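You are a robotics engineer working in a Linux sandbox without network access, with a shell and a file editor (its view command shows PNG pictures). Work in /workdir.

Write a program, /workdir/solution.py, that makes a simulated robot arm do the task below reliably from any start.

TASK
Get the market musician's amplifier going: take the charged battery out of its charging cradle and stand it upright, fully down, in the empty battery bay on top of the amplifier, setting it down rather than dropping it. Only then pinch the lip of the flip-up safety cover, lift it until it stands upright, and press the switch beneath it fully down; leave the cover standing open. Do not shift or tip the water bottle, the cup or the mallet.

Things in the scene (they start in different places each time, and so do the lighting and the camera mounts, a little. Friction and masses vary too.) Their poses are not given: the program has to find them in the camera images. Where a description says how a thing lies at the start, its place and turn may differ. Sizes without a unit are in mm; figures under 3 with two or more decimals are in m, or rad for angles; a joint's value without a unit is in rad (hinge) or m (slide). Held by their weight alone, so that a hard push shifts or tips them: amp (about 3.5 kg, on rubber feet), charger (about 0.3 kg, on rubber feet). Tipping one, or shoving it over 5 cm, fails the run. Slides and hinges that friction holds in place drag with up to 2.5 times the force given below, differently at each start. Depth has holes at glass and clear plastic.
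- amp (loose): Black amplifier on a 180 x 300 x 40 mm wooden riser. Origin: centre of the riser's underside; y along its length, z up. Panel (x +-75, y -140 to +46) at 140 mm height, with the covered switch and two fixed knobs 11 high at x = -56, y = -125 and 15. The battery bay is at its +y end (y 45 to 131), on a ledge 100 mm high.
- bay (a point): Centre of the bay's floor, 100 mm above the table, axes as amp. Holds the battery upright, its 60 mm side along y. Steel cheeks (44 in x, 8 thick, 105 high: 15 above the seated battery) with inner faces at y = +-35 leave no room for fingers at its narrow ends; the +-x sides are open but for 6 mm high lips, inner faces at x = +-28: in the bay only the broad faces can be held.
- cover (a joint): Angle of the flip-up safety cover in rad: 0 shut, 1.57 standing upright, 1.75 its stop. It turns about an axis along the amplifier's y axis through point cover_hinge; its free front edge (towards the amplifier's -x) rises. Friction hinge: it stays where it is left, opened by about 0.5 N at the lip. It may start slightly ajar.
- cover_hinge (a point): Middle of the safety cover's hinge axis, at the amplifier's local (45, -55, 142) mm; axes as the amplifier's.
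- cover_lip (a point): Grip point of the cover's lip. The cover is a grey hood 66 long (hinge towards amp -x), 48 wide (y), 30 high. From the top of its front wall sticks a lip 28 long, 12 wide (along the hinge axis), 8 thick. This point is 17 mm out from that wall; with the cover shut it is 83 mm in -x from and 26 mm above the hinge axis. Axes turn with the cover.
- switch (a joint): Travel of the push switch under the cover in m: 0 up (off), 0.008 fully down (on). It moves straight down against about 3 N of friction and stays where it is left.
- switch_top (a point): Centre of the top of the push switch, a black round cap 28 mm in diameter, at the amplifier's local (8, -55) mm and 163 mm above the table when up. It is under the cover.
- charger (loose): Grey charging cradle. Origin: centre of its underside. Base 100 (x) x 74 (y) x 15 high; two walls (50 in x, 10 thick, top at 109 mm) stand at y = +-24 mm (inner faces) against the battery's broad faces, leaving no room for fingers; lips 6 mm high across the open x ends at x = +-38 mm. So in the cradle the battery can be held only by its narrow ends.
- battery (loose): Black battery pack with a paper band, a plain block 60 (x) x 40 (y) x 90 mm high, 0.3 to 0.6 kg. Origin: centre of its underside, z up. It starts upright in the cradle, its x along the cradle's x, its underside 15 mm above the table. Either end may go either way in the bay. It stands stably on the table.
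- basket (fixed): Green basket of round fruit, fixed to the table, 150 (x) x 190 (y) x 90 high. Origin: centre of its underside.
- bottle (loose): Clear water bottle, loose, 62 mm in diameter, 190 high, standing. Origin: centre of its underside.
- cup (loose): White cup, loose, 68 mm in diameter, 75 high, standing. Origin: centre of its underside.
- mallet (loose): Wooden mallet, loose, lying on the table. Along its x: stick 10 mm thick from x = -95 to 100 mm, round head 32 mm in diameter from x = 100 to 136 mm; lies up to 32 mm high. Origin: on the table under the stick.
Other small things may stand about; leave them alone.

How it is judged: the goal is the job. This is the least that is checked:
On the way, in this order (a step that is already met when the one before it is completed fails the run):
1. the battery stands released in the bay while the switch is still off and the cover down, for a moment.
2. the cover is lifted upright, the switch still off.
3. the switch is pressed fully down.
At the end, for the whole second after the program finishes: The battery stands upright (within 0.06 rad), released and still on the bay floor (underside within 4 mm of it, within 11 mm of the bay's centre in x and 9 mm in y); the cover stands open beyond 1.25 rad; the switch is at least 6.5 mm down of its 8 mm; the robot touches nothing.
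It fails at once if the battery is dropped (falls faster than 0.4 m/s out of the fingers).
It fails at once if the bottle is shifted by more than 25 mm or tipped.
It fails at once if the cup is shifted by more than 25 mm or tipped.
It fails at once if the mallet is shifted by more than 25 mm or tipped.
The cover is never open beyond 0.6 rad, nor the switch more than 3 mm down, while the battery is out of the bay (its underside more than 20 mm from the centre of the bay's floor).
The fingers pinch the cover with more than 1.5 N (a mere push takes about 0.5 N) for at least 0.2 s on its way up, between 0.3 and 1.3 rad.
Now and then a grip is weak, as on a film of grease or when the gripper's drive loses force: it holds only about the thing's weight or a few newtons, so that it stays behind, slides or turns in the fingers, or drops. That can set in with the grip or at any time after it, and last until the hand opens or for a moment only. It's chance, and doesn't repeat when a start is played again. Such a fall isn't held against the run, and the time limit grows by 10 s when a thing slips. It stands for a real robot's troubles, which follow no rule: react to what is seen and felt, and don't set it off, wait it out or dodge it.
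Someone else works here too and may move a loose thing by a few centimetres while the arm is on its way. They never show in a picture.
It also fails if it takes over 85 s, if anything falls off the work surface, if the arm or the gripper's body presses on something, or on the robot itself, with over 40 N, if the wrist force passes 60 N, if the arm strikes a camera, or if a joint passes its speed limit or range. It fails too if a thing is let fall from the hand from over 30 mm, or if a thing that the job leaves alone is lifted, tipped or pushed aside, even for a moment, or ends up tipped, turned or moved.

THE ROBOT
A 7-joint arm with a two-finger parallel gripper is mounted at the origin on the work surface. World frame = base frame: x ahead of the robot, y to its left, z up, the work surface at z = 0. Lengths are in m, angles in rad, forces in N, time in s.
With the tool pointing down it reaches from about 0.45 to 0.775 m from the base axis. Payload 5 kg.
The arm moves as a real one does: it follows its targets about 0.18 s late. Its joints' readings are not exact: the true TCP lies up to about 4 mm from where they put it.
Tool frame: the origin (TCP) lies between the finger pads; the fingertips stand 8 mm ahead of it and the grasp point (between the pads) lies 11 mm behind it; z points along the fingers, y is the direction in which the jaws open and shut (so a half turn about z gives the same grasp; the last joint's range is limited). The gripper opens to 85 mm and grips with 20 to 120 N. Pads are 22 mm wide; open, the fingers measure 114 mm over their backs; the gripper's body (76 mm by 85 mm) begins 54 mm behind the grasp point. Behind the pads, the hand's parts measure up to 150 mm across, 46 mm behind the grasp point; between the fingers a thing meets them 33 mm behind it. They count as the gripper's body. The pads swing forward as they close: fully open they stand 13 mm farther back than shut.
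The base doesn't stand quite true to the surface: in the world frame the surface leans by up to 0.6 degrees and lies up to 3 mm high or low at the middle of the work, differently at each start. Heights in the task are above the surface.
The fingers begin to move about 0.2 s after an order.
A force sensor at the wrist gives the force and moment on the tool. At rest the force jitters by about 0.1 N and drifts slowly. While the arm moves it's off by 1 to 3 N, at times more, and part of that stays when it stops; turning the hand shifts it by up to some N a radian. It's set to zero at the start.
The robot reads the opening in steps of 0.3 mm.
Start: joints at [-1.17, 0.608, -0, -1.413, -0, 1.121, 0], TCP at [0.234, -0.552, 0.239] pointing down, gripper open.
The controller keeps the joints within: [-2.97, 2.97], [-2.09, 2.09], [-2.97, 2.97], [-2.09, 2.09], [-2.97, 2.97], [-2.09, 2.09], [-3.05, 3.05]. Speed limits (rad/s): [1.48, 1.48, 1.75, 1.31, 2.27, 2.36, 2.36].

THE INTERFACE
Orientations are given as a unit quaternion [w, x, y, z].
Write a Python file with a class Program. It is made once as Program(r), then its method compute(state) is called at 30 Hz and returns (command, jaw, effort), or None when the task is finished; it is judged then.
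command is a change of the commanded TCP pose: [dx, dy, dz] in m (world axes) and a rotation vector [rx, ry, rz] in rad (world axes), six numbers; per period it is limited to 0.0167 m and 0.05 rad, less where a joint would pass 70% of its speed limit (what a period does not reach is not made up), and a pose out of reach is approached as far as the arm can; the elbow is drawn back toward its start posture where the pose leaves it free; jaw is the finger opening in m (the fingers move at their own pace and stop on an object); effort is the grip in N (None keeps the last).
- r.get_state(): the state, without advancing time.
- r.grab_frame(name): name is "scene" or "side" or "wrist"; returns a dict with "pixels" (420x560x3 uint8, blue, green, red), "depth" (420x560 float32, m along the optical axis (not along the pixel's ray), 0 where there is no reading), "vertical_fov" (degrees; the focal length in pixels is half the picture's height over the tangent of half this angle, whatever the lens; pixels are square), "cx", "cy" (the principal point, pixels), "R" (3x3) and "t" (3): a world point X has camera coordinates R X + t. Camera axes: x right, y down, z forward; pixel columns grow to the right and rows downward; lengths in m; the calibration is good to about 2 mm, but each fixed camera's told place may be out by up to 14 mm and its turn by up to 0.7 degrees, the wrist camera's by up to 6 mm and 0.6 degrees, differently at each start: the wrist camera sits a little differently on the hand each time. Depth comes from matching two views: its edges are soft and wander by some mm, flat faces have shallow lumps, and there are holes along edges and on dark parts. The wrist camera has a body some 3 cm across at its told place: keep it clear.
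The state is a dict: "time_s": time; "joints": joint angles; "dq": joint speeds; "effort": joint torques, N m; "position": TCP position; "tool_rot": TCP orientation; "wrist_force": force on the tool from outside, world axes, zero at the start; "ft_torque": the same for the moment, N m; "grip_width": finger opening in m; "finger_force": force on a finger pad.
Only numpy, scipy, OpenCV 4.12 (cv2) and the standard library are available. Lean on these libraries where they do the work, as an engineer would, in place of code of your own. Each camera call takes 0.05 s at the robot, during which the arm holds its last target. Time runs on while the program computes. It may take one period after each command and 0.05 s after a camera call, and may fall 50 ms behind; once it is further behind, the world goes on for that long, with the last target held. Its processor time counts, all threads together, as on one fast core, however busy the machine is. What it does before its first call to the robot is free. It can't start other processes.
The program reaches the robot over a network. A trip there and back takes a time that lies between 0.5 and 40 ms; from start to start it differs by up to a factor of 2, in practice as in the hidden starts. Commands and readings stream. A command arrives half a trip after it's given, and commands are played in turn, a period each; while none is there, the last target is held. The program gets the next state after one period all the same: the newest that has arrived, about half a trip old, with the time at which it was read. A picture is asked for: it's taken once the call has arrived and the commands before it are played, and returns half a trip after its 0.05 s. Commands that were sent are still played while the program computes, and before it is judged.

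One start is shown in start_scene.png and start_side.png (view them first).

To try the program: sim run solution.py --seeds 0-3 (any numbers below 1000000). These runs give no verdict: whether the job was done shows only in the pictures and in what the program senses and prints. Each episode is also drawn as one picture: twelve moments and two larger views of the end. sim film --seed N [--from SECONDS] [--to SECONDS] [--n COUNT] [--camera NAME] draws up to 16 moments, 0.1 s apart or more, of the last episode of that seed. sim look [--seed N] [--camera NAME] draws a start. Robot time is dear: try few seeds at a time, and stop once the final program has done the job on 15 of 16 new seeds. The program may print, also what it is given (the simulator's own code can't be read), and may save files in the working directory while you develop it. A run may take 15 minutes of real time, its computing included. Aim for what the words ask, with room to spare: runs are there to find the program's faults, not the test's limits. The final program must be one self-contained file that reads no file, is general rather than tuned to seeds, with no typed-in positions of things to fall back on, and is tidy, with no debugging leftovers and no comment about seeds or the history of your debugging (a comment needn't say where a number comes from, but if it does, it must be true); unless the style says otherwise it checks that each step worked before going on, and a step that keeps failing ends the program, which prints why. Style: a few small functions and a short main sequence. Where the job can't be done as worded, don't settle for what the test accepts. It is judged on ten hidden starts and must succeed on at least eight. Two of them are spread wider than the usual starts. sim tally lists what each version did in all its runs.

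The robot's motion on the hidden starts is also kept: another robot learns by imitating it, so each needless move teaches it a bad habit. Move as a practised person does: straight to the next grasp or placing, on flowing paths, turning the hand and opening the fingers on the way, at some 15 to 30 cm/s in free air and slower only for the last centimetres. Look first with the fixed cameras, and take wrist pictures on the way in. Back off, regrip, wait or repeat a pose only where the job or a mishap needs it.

View /workdir/start_scene.png

View /workdir/start_side.png

```bash
cd /workdir; ls -la; sim --help; sim run --help; sim look --help; sim film --help; nproc; python3 -c "import numpy,scipy,cv2,sys;print(sys.version,numpy.__version__,scipy.__version__,cv2.__version__)"; python3 -c "import matplotlib"
```

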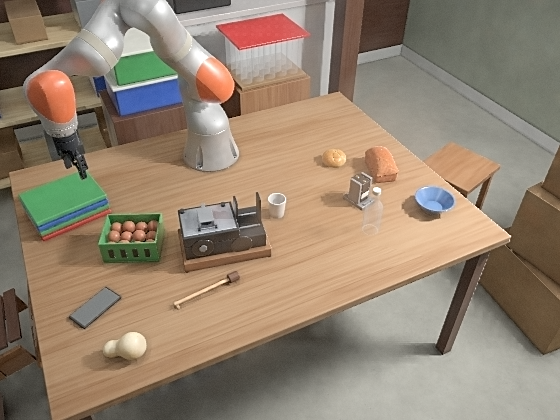

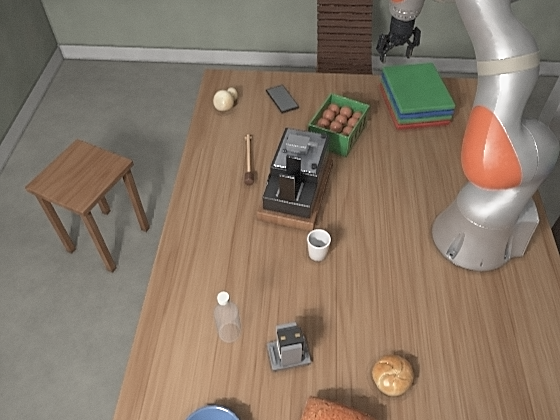

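```text
total 676
drwxr-xr-x  3 agent agent   4096 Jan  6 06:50 .
drwxr-xr-x 23 root  root    4096 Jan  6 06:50 ..
drwxr-xr-x  2 agent agent   4096 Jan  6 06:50 pics
-rw-r--r--  1 agent agent 346109 Jan  1  1970 start_scene.png
-rw-r--r--  1 agent agent 327922 Jan  1  1970 start_side.png
usage: sim [-h] {run,look,film,tally} ...

positional arguments:
  {run,look,film,tally}

options:
  -h, --help            show this help message and exit
usage: sim run [-h] [--seeds SEEDS] [--film] program

positional arguments:
  program

options:
  -h, --help     show this help message and exit
  --seeds SEEDS
  --film
usage: sim look [-h] [--seed SEED] [--camera CAMERA]

options:
  -h, --help       show this help message and exit
  --seed SEED
  --camera CAMERA
usage: sim film [-h] [--seed SEED] [--from START] [--to STOP] [--n N]
                [--camera CAMERA]

options:
  -h, --help       show this help message and exit
  --seed SEED
  --from START
  --to STOP
  --n N
  --camera CAMERA
4
3.13.15 (main, Aug  5 2026, 12:25:43) [GCC 15.3.0] 2.3.5 1.16.1 4.12.0
Traceback (most recent call last):
  File "<string>", line 1, in <module>
    import matplotlib
ModuleNotFoundError: No module named 'matplotlib'
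```

```bash
cd /workdir; mkdir -p data; cat > grab.py <<'E'
import numpy as np, pickle, os, time
class Program:
    def __init__(s,r):
        d={'state':r.get_state()}
        for n in ('scene','side','wrist'): d[n]=r.grab_frame(n)
        d['scene2']=r.grab_frame('scene')
        k=len([f for f in os.listdir('data') if f.startswith('g')])
        pickle.dump(d,open(f'data/g{k}.pkl','wb'))
        print(k,d['state'])
        for n in ('scene','side','wrist'): print(n,{a:b for a,b in d[n].items() if a not in('pixels','depth')})
    def compute(s,st): return None
E
time sim run grab.py --seeds 0-0; ls data pics; sim tally
```

```text
seed 0: ran (1.54 s)
  peaks (forces smoothed over 0.04 s; joint_speed as a share of its limit): {'wrist_N': 0.03, 'joint_speed': 0.0}
  printed:
    0 {'time_s': 0.0, 'joints': array([-1.17000848e+00,  6.07795515e-01,  1.62987381e-05, -1.41319639e+00,
           -1.24546997e-07,  1.12057900e+00,  1.59842694e-05]), 'dq': array([-0.00087034, -0.0004611 , -0.00083344, -0.00019958,  0.0007498 ,
            0.00152139,  0.00015735]), 'effort': array([-1.37750940e-01, -5.80928917e+01, -4.95578282e-01,  2.39120084e+01,
           -6.40850025e-01,  3.69881816e-03,  3.28513838e-02]), 'position': array([ 0.23409316, -0.5524451 ,  0.23932509]), 'tool_rot': array([ 2.17107915e-06,  8.33709041e-01, -5.52203980e-01,  1.16042723e-05]), 'wrist_force': array([0., 0., 0.]), 'ft_torque': array([-0.00373872, -0.00241834, -0.00562362]), 'finger_force': 0.0, 'grip_width': 0.085466}
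    scene {'vertical_fov': 44.035140581771174, 'cx': 276.59398449680043, 'cy': 210.58340485511573, 'R': array([[ 0.45175755,  0.89206697,  0.01147313],
           [ 0.5914635 , -0.28984967, -0.75243478],
           [-0.66789673,  0.34670403, -0.65856683]]), 't': array([-0.29386798, -0.21938257,  2.27846548])}
    side {'vertical_fov': 44.08703470693635, 'cx': 283.36136724921346, 'cy': 210.035770888197, 'R': array([[-0.99374121, -0.11010354,  0.01885803],
           [-0.09764843,  0.77422298, -0.62533476],
           [ 0.05425125, -0.62326237, -0.78012872]]), 't': array([0.5779524 , 0.11534719, 1.56059899])}
    wrist {'vertical_fov': 59.40203992368339, 'cx': 282.5046341543148, 'cy': 207.64740421555774, 'R': array([[-9.20982292e-01, -3.89604261e-01, -3.70532052e-04],
           [-3.71218215e-01,  8.77230163e-01,  3.04408079e-01],
           [-1.18273643e-01,  2.80491999e-01, -9.52541644e-01]]), 't': array([0.02280682, 0.53180424, 0.56292048])}
1 run
data:
g0.pkl

pics:
version 1, grab.py: 1 runs, on seeds 0; peak wrist force 0 N, highest fall 0 mm, largest shift of a thing to be left alone 0 mm
The program as it stands hasn't run.

real	0m4.813s
user	0m0.019s
sys	0m0.010s
```

```bash
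cd /workdir; sed -i '/print/d;/^        for n in (.scene.,.side.,.wrist.): print/d' grab.py; sim run grab.py --seeds 1-11 | grep -c ran; ls data pics
cat > v.py <<'E'
import pickle,cv2,numpy as np,sys
for name in('scene','side'):
    ims=[pickle.load(open(f'data/g{k}.pkl','rb'))[name]['pixels'] for k in range(12)]
    cv2.imwrite(f'pics/all_{name}.png',np.vstack([np.hstack(ims[i*3:i*3+3]) for i in range(4)]))
E
python3 v.py
```

View /workdir/pics/all_scene.png

View /workdir/pics/all_side.png

```text
11
data:
g0.pkl
g1.pkl
g10.pkl
g11.pkl
g2.pkl
g3.pkl
g4.pkl
g5.pkl
g6.pkl
g7.pkl
g8.pkl
g9.pkl

pics:
```

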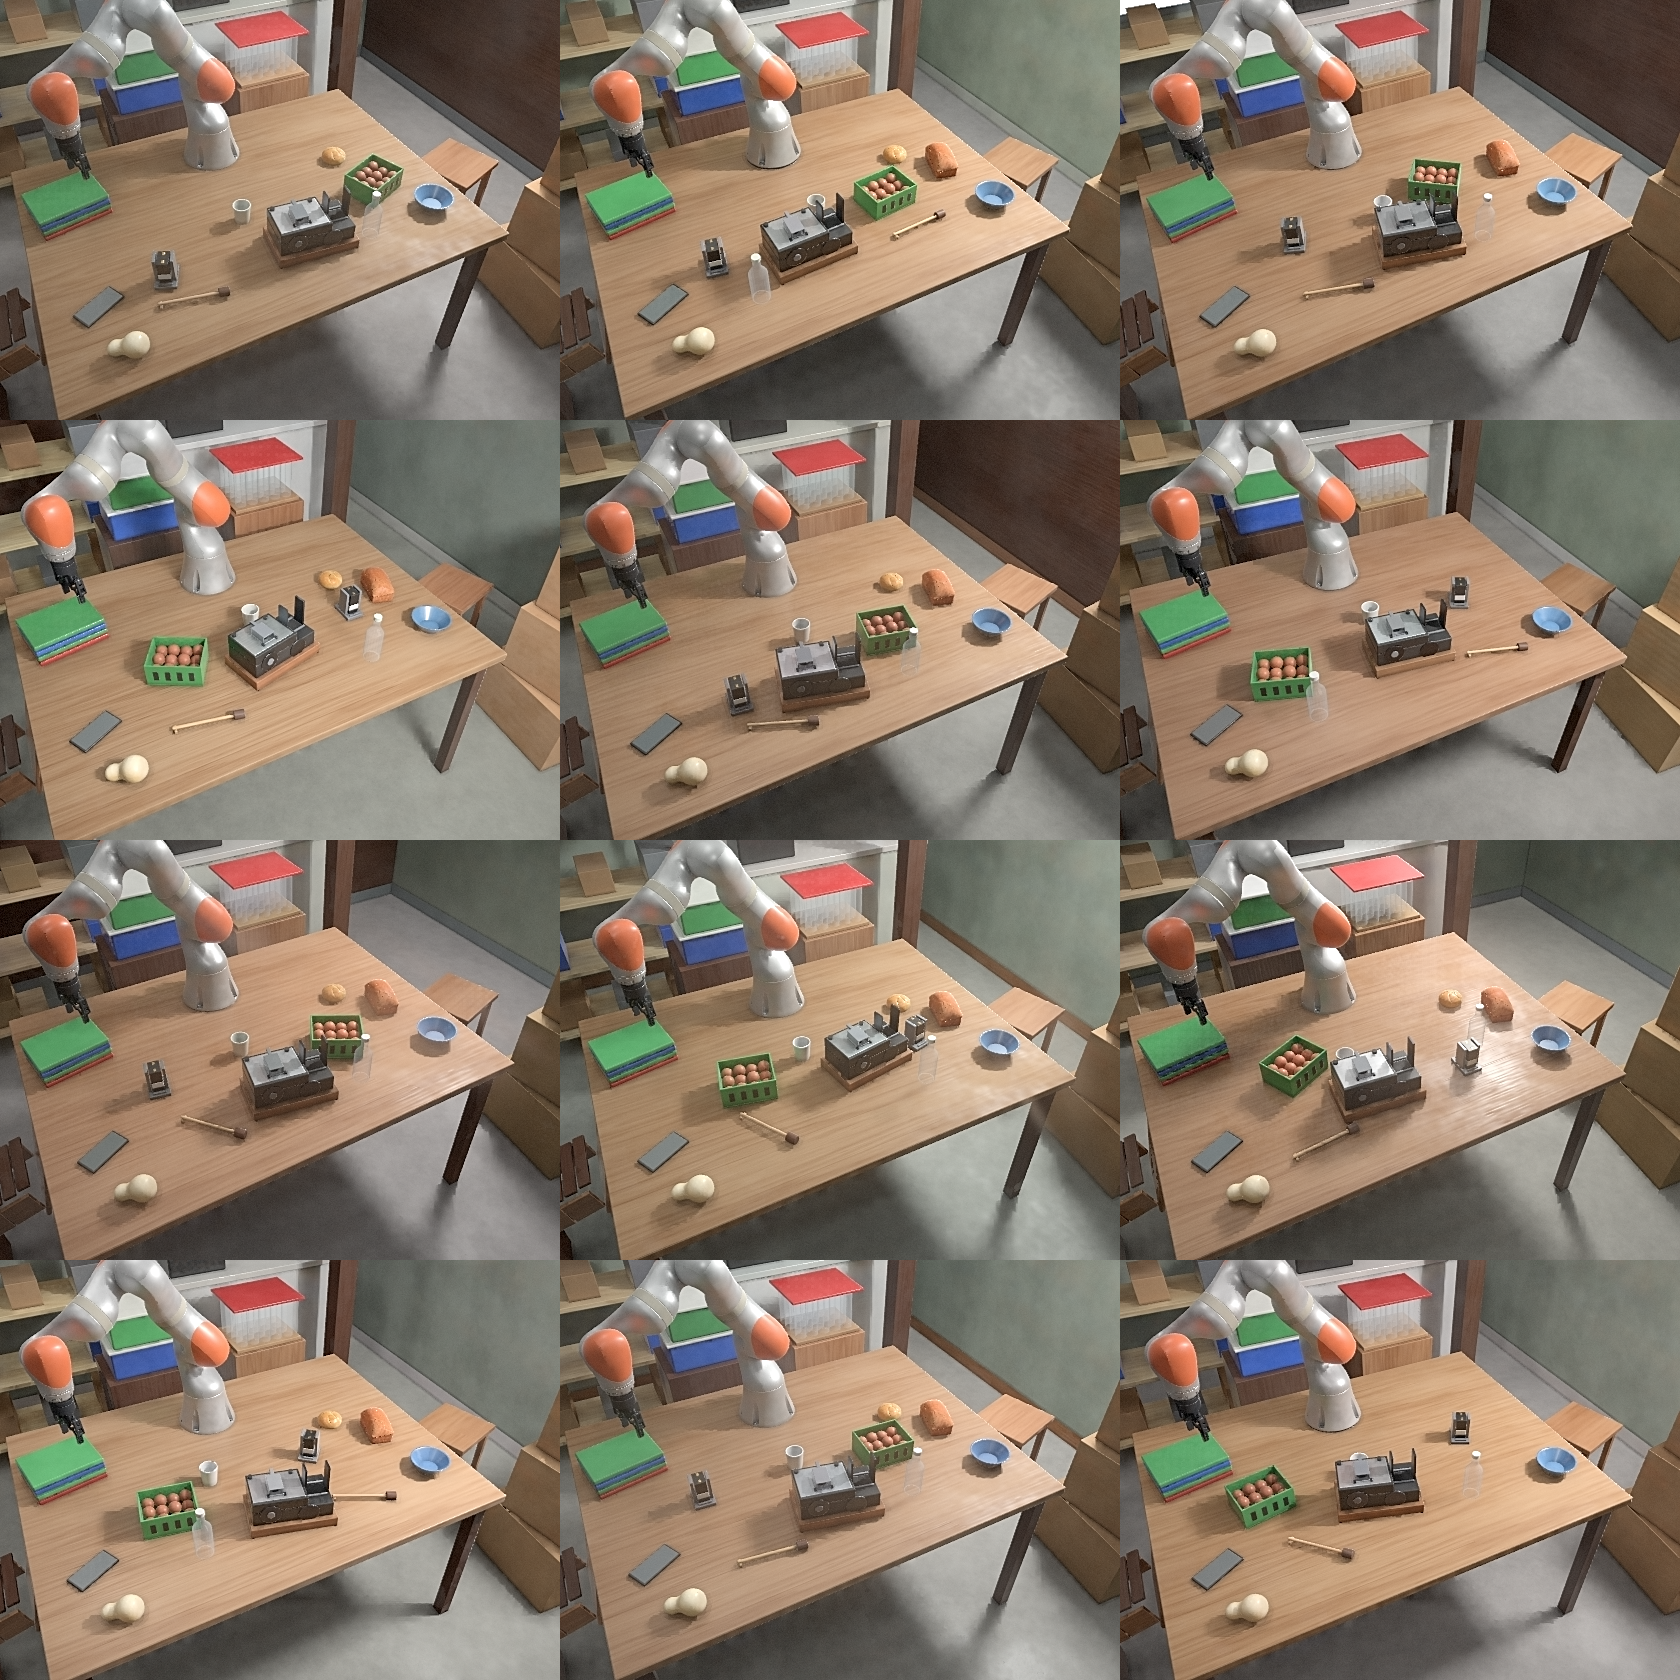

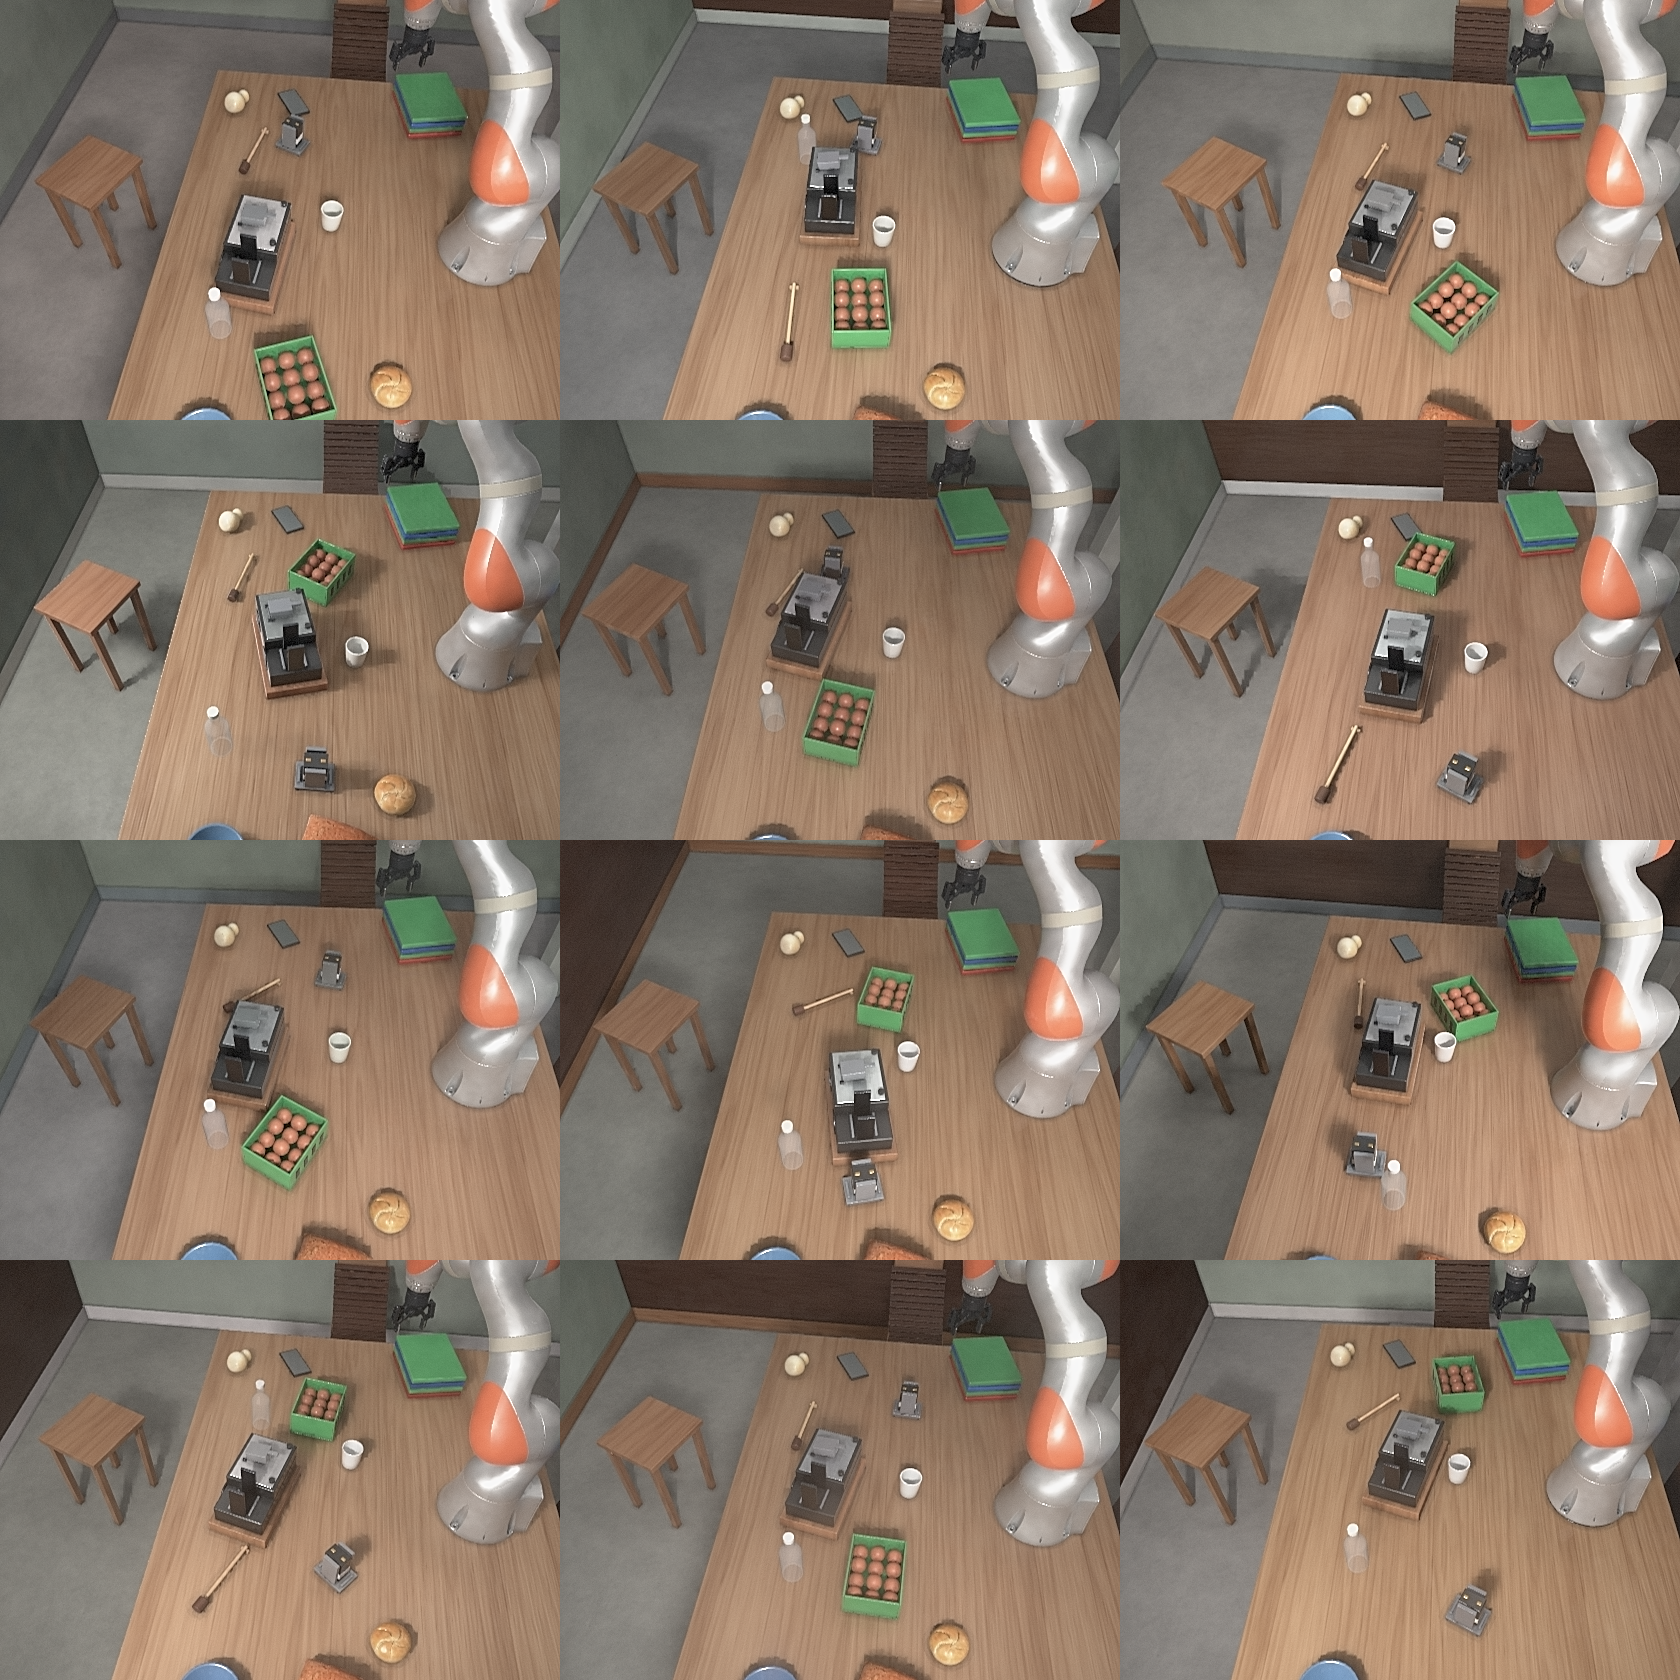

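```bash
cd /workdir; cat > u.py <<'E'
import pickle,cv2,numpy as np,sys
def load(k): return pickle.load(open(f'data/g{k}.pkl','rb'))
def cloud(f):
    d=f['depth'];h,w=d.shape;fl=h/2/np.tan(np.radians(f['vertical_fov'])/2)
    u,v=np.meshgrid(np.arange(w),np.arange(h))
    P=np.stack([(u-f['cx'])/fl*d,(v-f['cy'])/fl*d,d],-1)
    return (P-f['t'])@f['R'],d>0
def col(z,lo,hi,ok=None):
    im=cv2.applyColorMap(np.clip((z-lo)/(hi-lo)*255,0,255).astype(np.uint8),cv2.COLORMAP_TURBO)
    if ok is not None: im[~ok]=0
    return im
E
cat > v.py <<'E'
from u import *
rows=[]
for k in (0,7):
  d=load(k);r=[]
  for n in('scene','side'):
    P,ok=cloud(d[n]); r.append(cv2.resize(col(P[...,2],-.02,.22,ok),None,fx=1.6,fy=1.6,interpolation=0))
  rows.append(np.hstack(r))
cv2.imwrite('pics/a.png',np.vstack(rows))
rows=[]
for k in (0,7,8):
  d=load(k);r=[]
  for n in('scene','side'):
    P,ok=cloud(d[n]);P=P[ok];P=P[np.argsort(P[:,2])];P=P[P[:,2]<.25]
    H=np.full((400,700),-1.);i=((P[:,0]-.1)/.002).astype(int);j=((P[:,1]+.7)/.002).astype(int);m=(i>=0)&(i<400)&(j>=0)&(j<700)
    H[i[m],j[m]]=P[m,2]; r.append(col(H,-.02,.22,H>-1))
  rows.append(np.hstack(r))
cv2.imwrite('pics/b.png',np.vstack(rows))
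d=load(0);print((d['scene']['depth']-d['scene2']['depth'])[250:255,250:255])
cv2.imwrite('pics/c.png',np.hstack([d['wrist']['pixels'],col(d['wrist']['depth'],0,.5)]))
from scipy.spatial.transform import Rotation as R
for k in range(4):
  d=load(k);s=d['state'];Rt=R.from_quat(s['tool_rot'],scalar_first=True).as_matrix();f=d['wrist']
  print(Rt.T@(-f['R'].T@f['t']-s['position']));print((Rt.T@f['R'].T).round(3),f['vertical_fov'])
  for n in('scene','side'): print(n,-d[n]['R'].T@d[n]['t'])
print(Rt)
E
python3 v.py
```

View /workdir/pics/a.png

View /workdir/pics/b.png

View /workdir/pics/c.png

```text
[[-1.1140704e-02 -3.0452013e-03  2.2072792e-03  8.8789463e-03
   3.5333633e-04]
 [-7.2776079e-03 -1.2183666e-02 -4.6815872e-03  7.2300434e-04
   2.1833181e-03]
 [ 1.1962652e-03 -1.4716387e-03 -2.1609068e-03 -1.0740519e-02
  -1.1643171e-03]
 [-1.5153050e-02 -1.0359168e-02 -1.6358972e-02 -1.4642954e-02
  -5.8987141e-03]
 [-1.8392440e+00 -1.0249257e-02  8.8210106e-03 -1.2235403e-02
  -8.2726479e-03]]
[ 0.07794332 -0.0222632  -0.13500116]
[[-0.001 -0.953 -0.304]
 [ 1.    -0.    -0.001]
 [ 0.    -0.304  0.953]] 59.40203992368339
scene [ 1.7842935  -0.59139122  1.33882231]
side [0.50093415 0.94699279 1.27869965]
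[ 0.07794819 -0.02225887 -0.13500717]
[[-0.001 -0.953 -0.304]
 [ 1.    -0.    -0.001]
 [ 0.    -0.304  0.953]] 59.40203992368339
scene [ 1.7894877  -0.58877118  1.32744694]
side [0.46742141 0.98194805 1.27471064]
[ 0.07795383 -0.02224459 -0.13500508]
[[-0.001 -0.953 -0.304]
 [ 1.    -0.    -0.001]
 [ 0.    -0.304  0.953]] 59.40203992368339
scene [ 1.79848071 -0.58046069  1.31497941]
side [0.49668403 0.96734796 1.3152372 ]
[ 0.07795076 -0.02225991 -0.13501126]
[[-0.001 -0.953 -0.304]
 [ 1.    -0.    -0.001]
 [ 0.    -0.304  0.953]] 59.40203992368339
scene [ 1.80097882 -0.60230101  1.28388343]
side [0.51115672 0.96829804 1.28621441]
[[ 3.90157478e-01 -9.20748143e-01 -6.53394243e-06]
 [-9.20748143e-01 -3.90157478e-01  2.43719746e-05]
 [-2.49897169e-05 -3.49279279e-06 -1.00000000e+00]]
```

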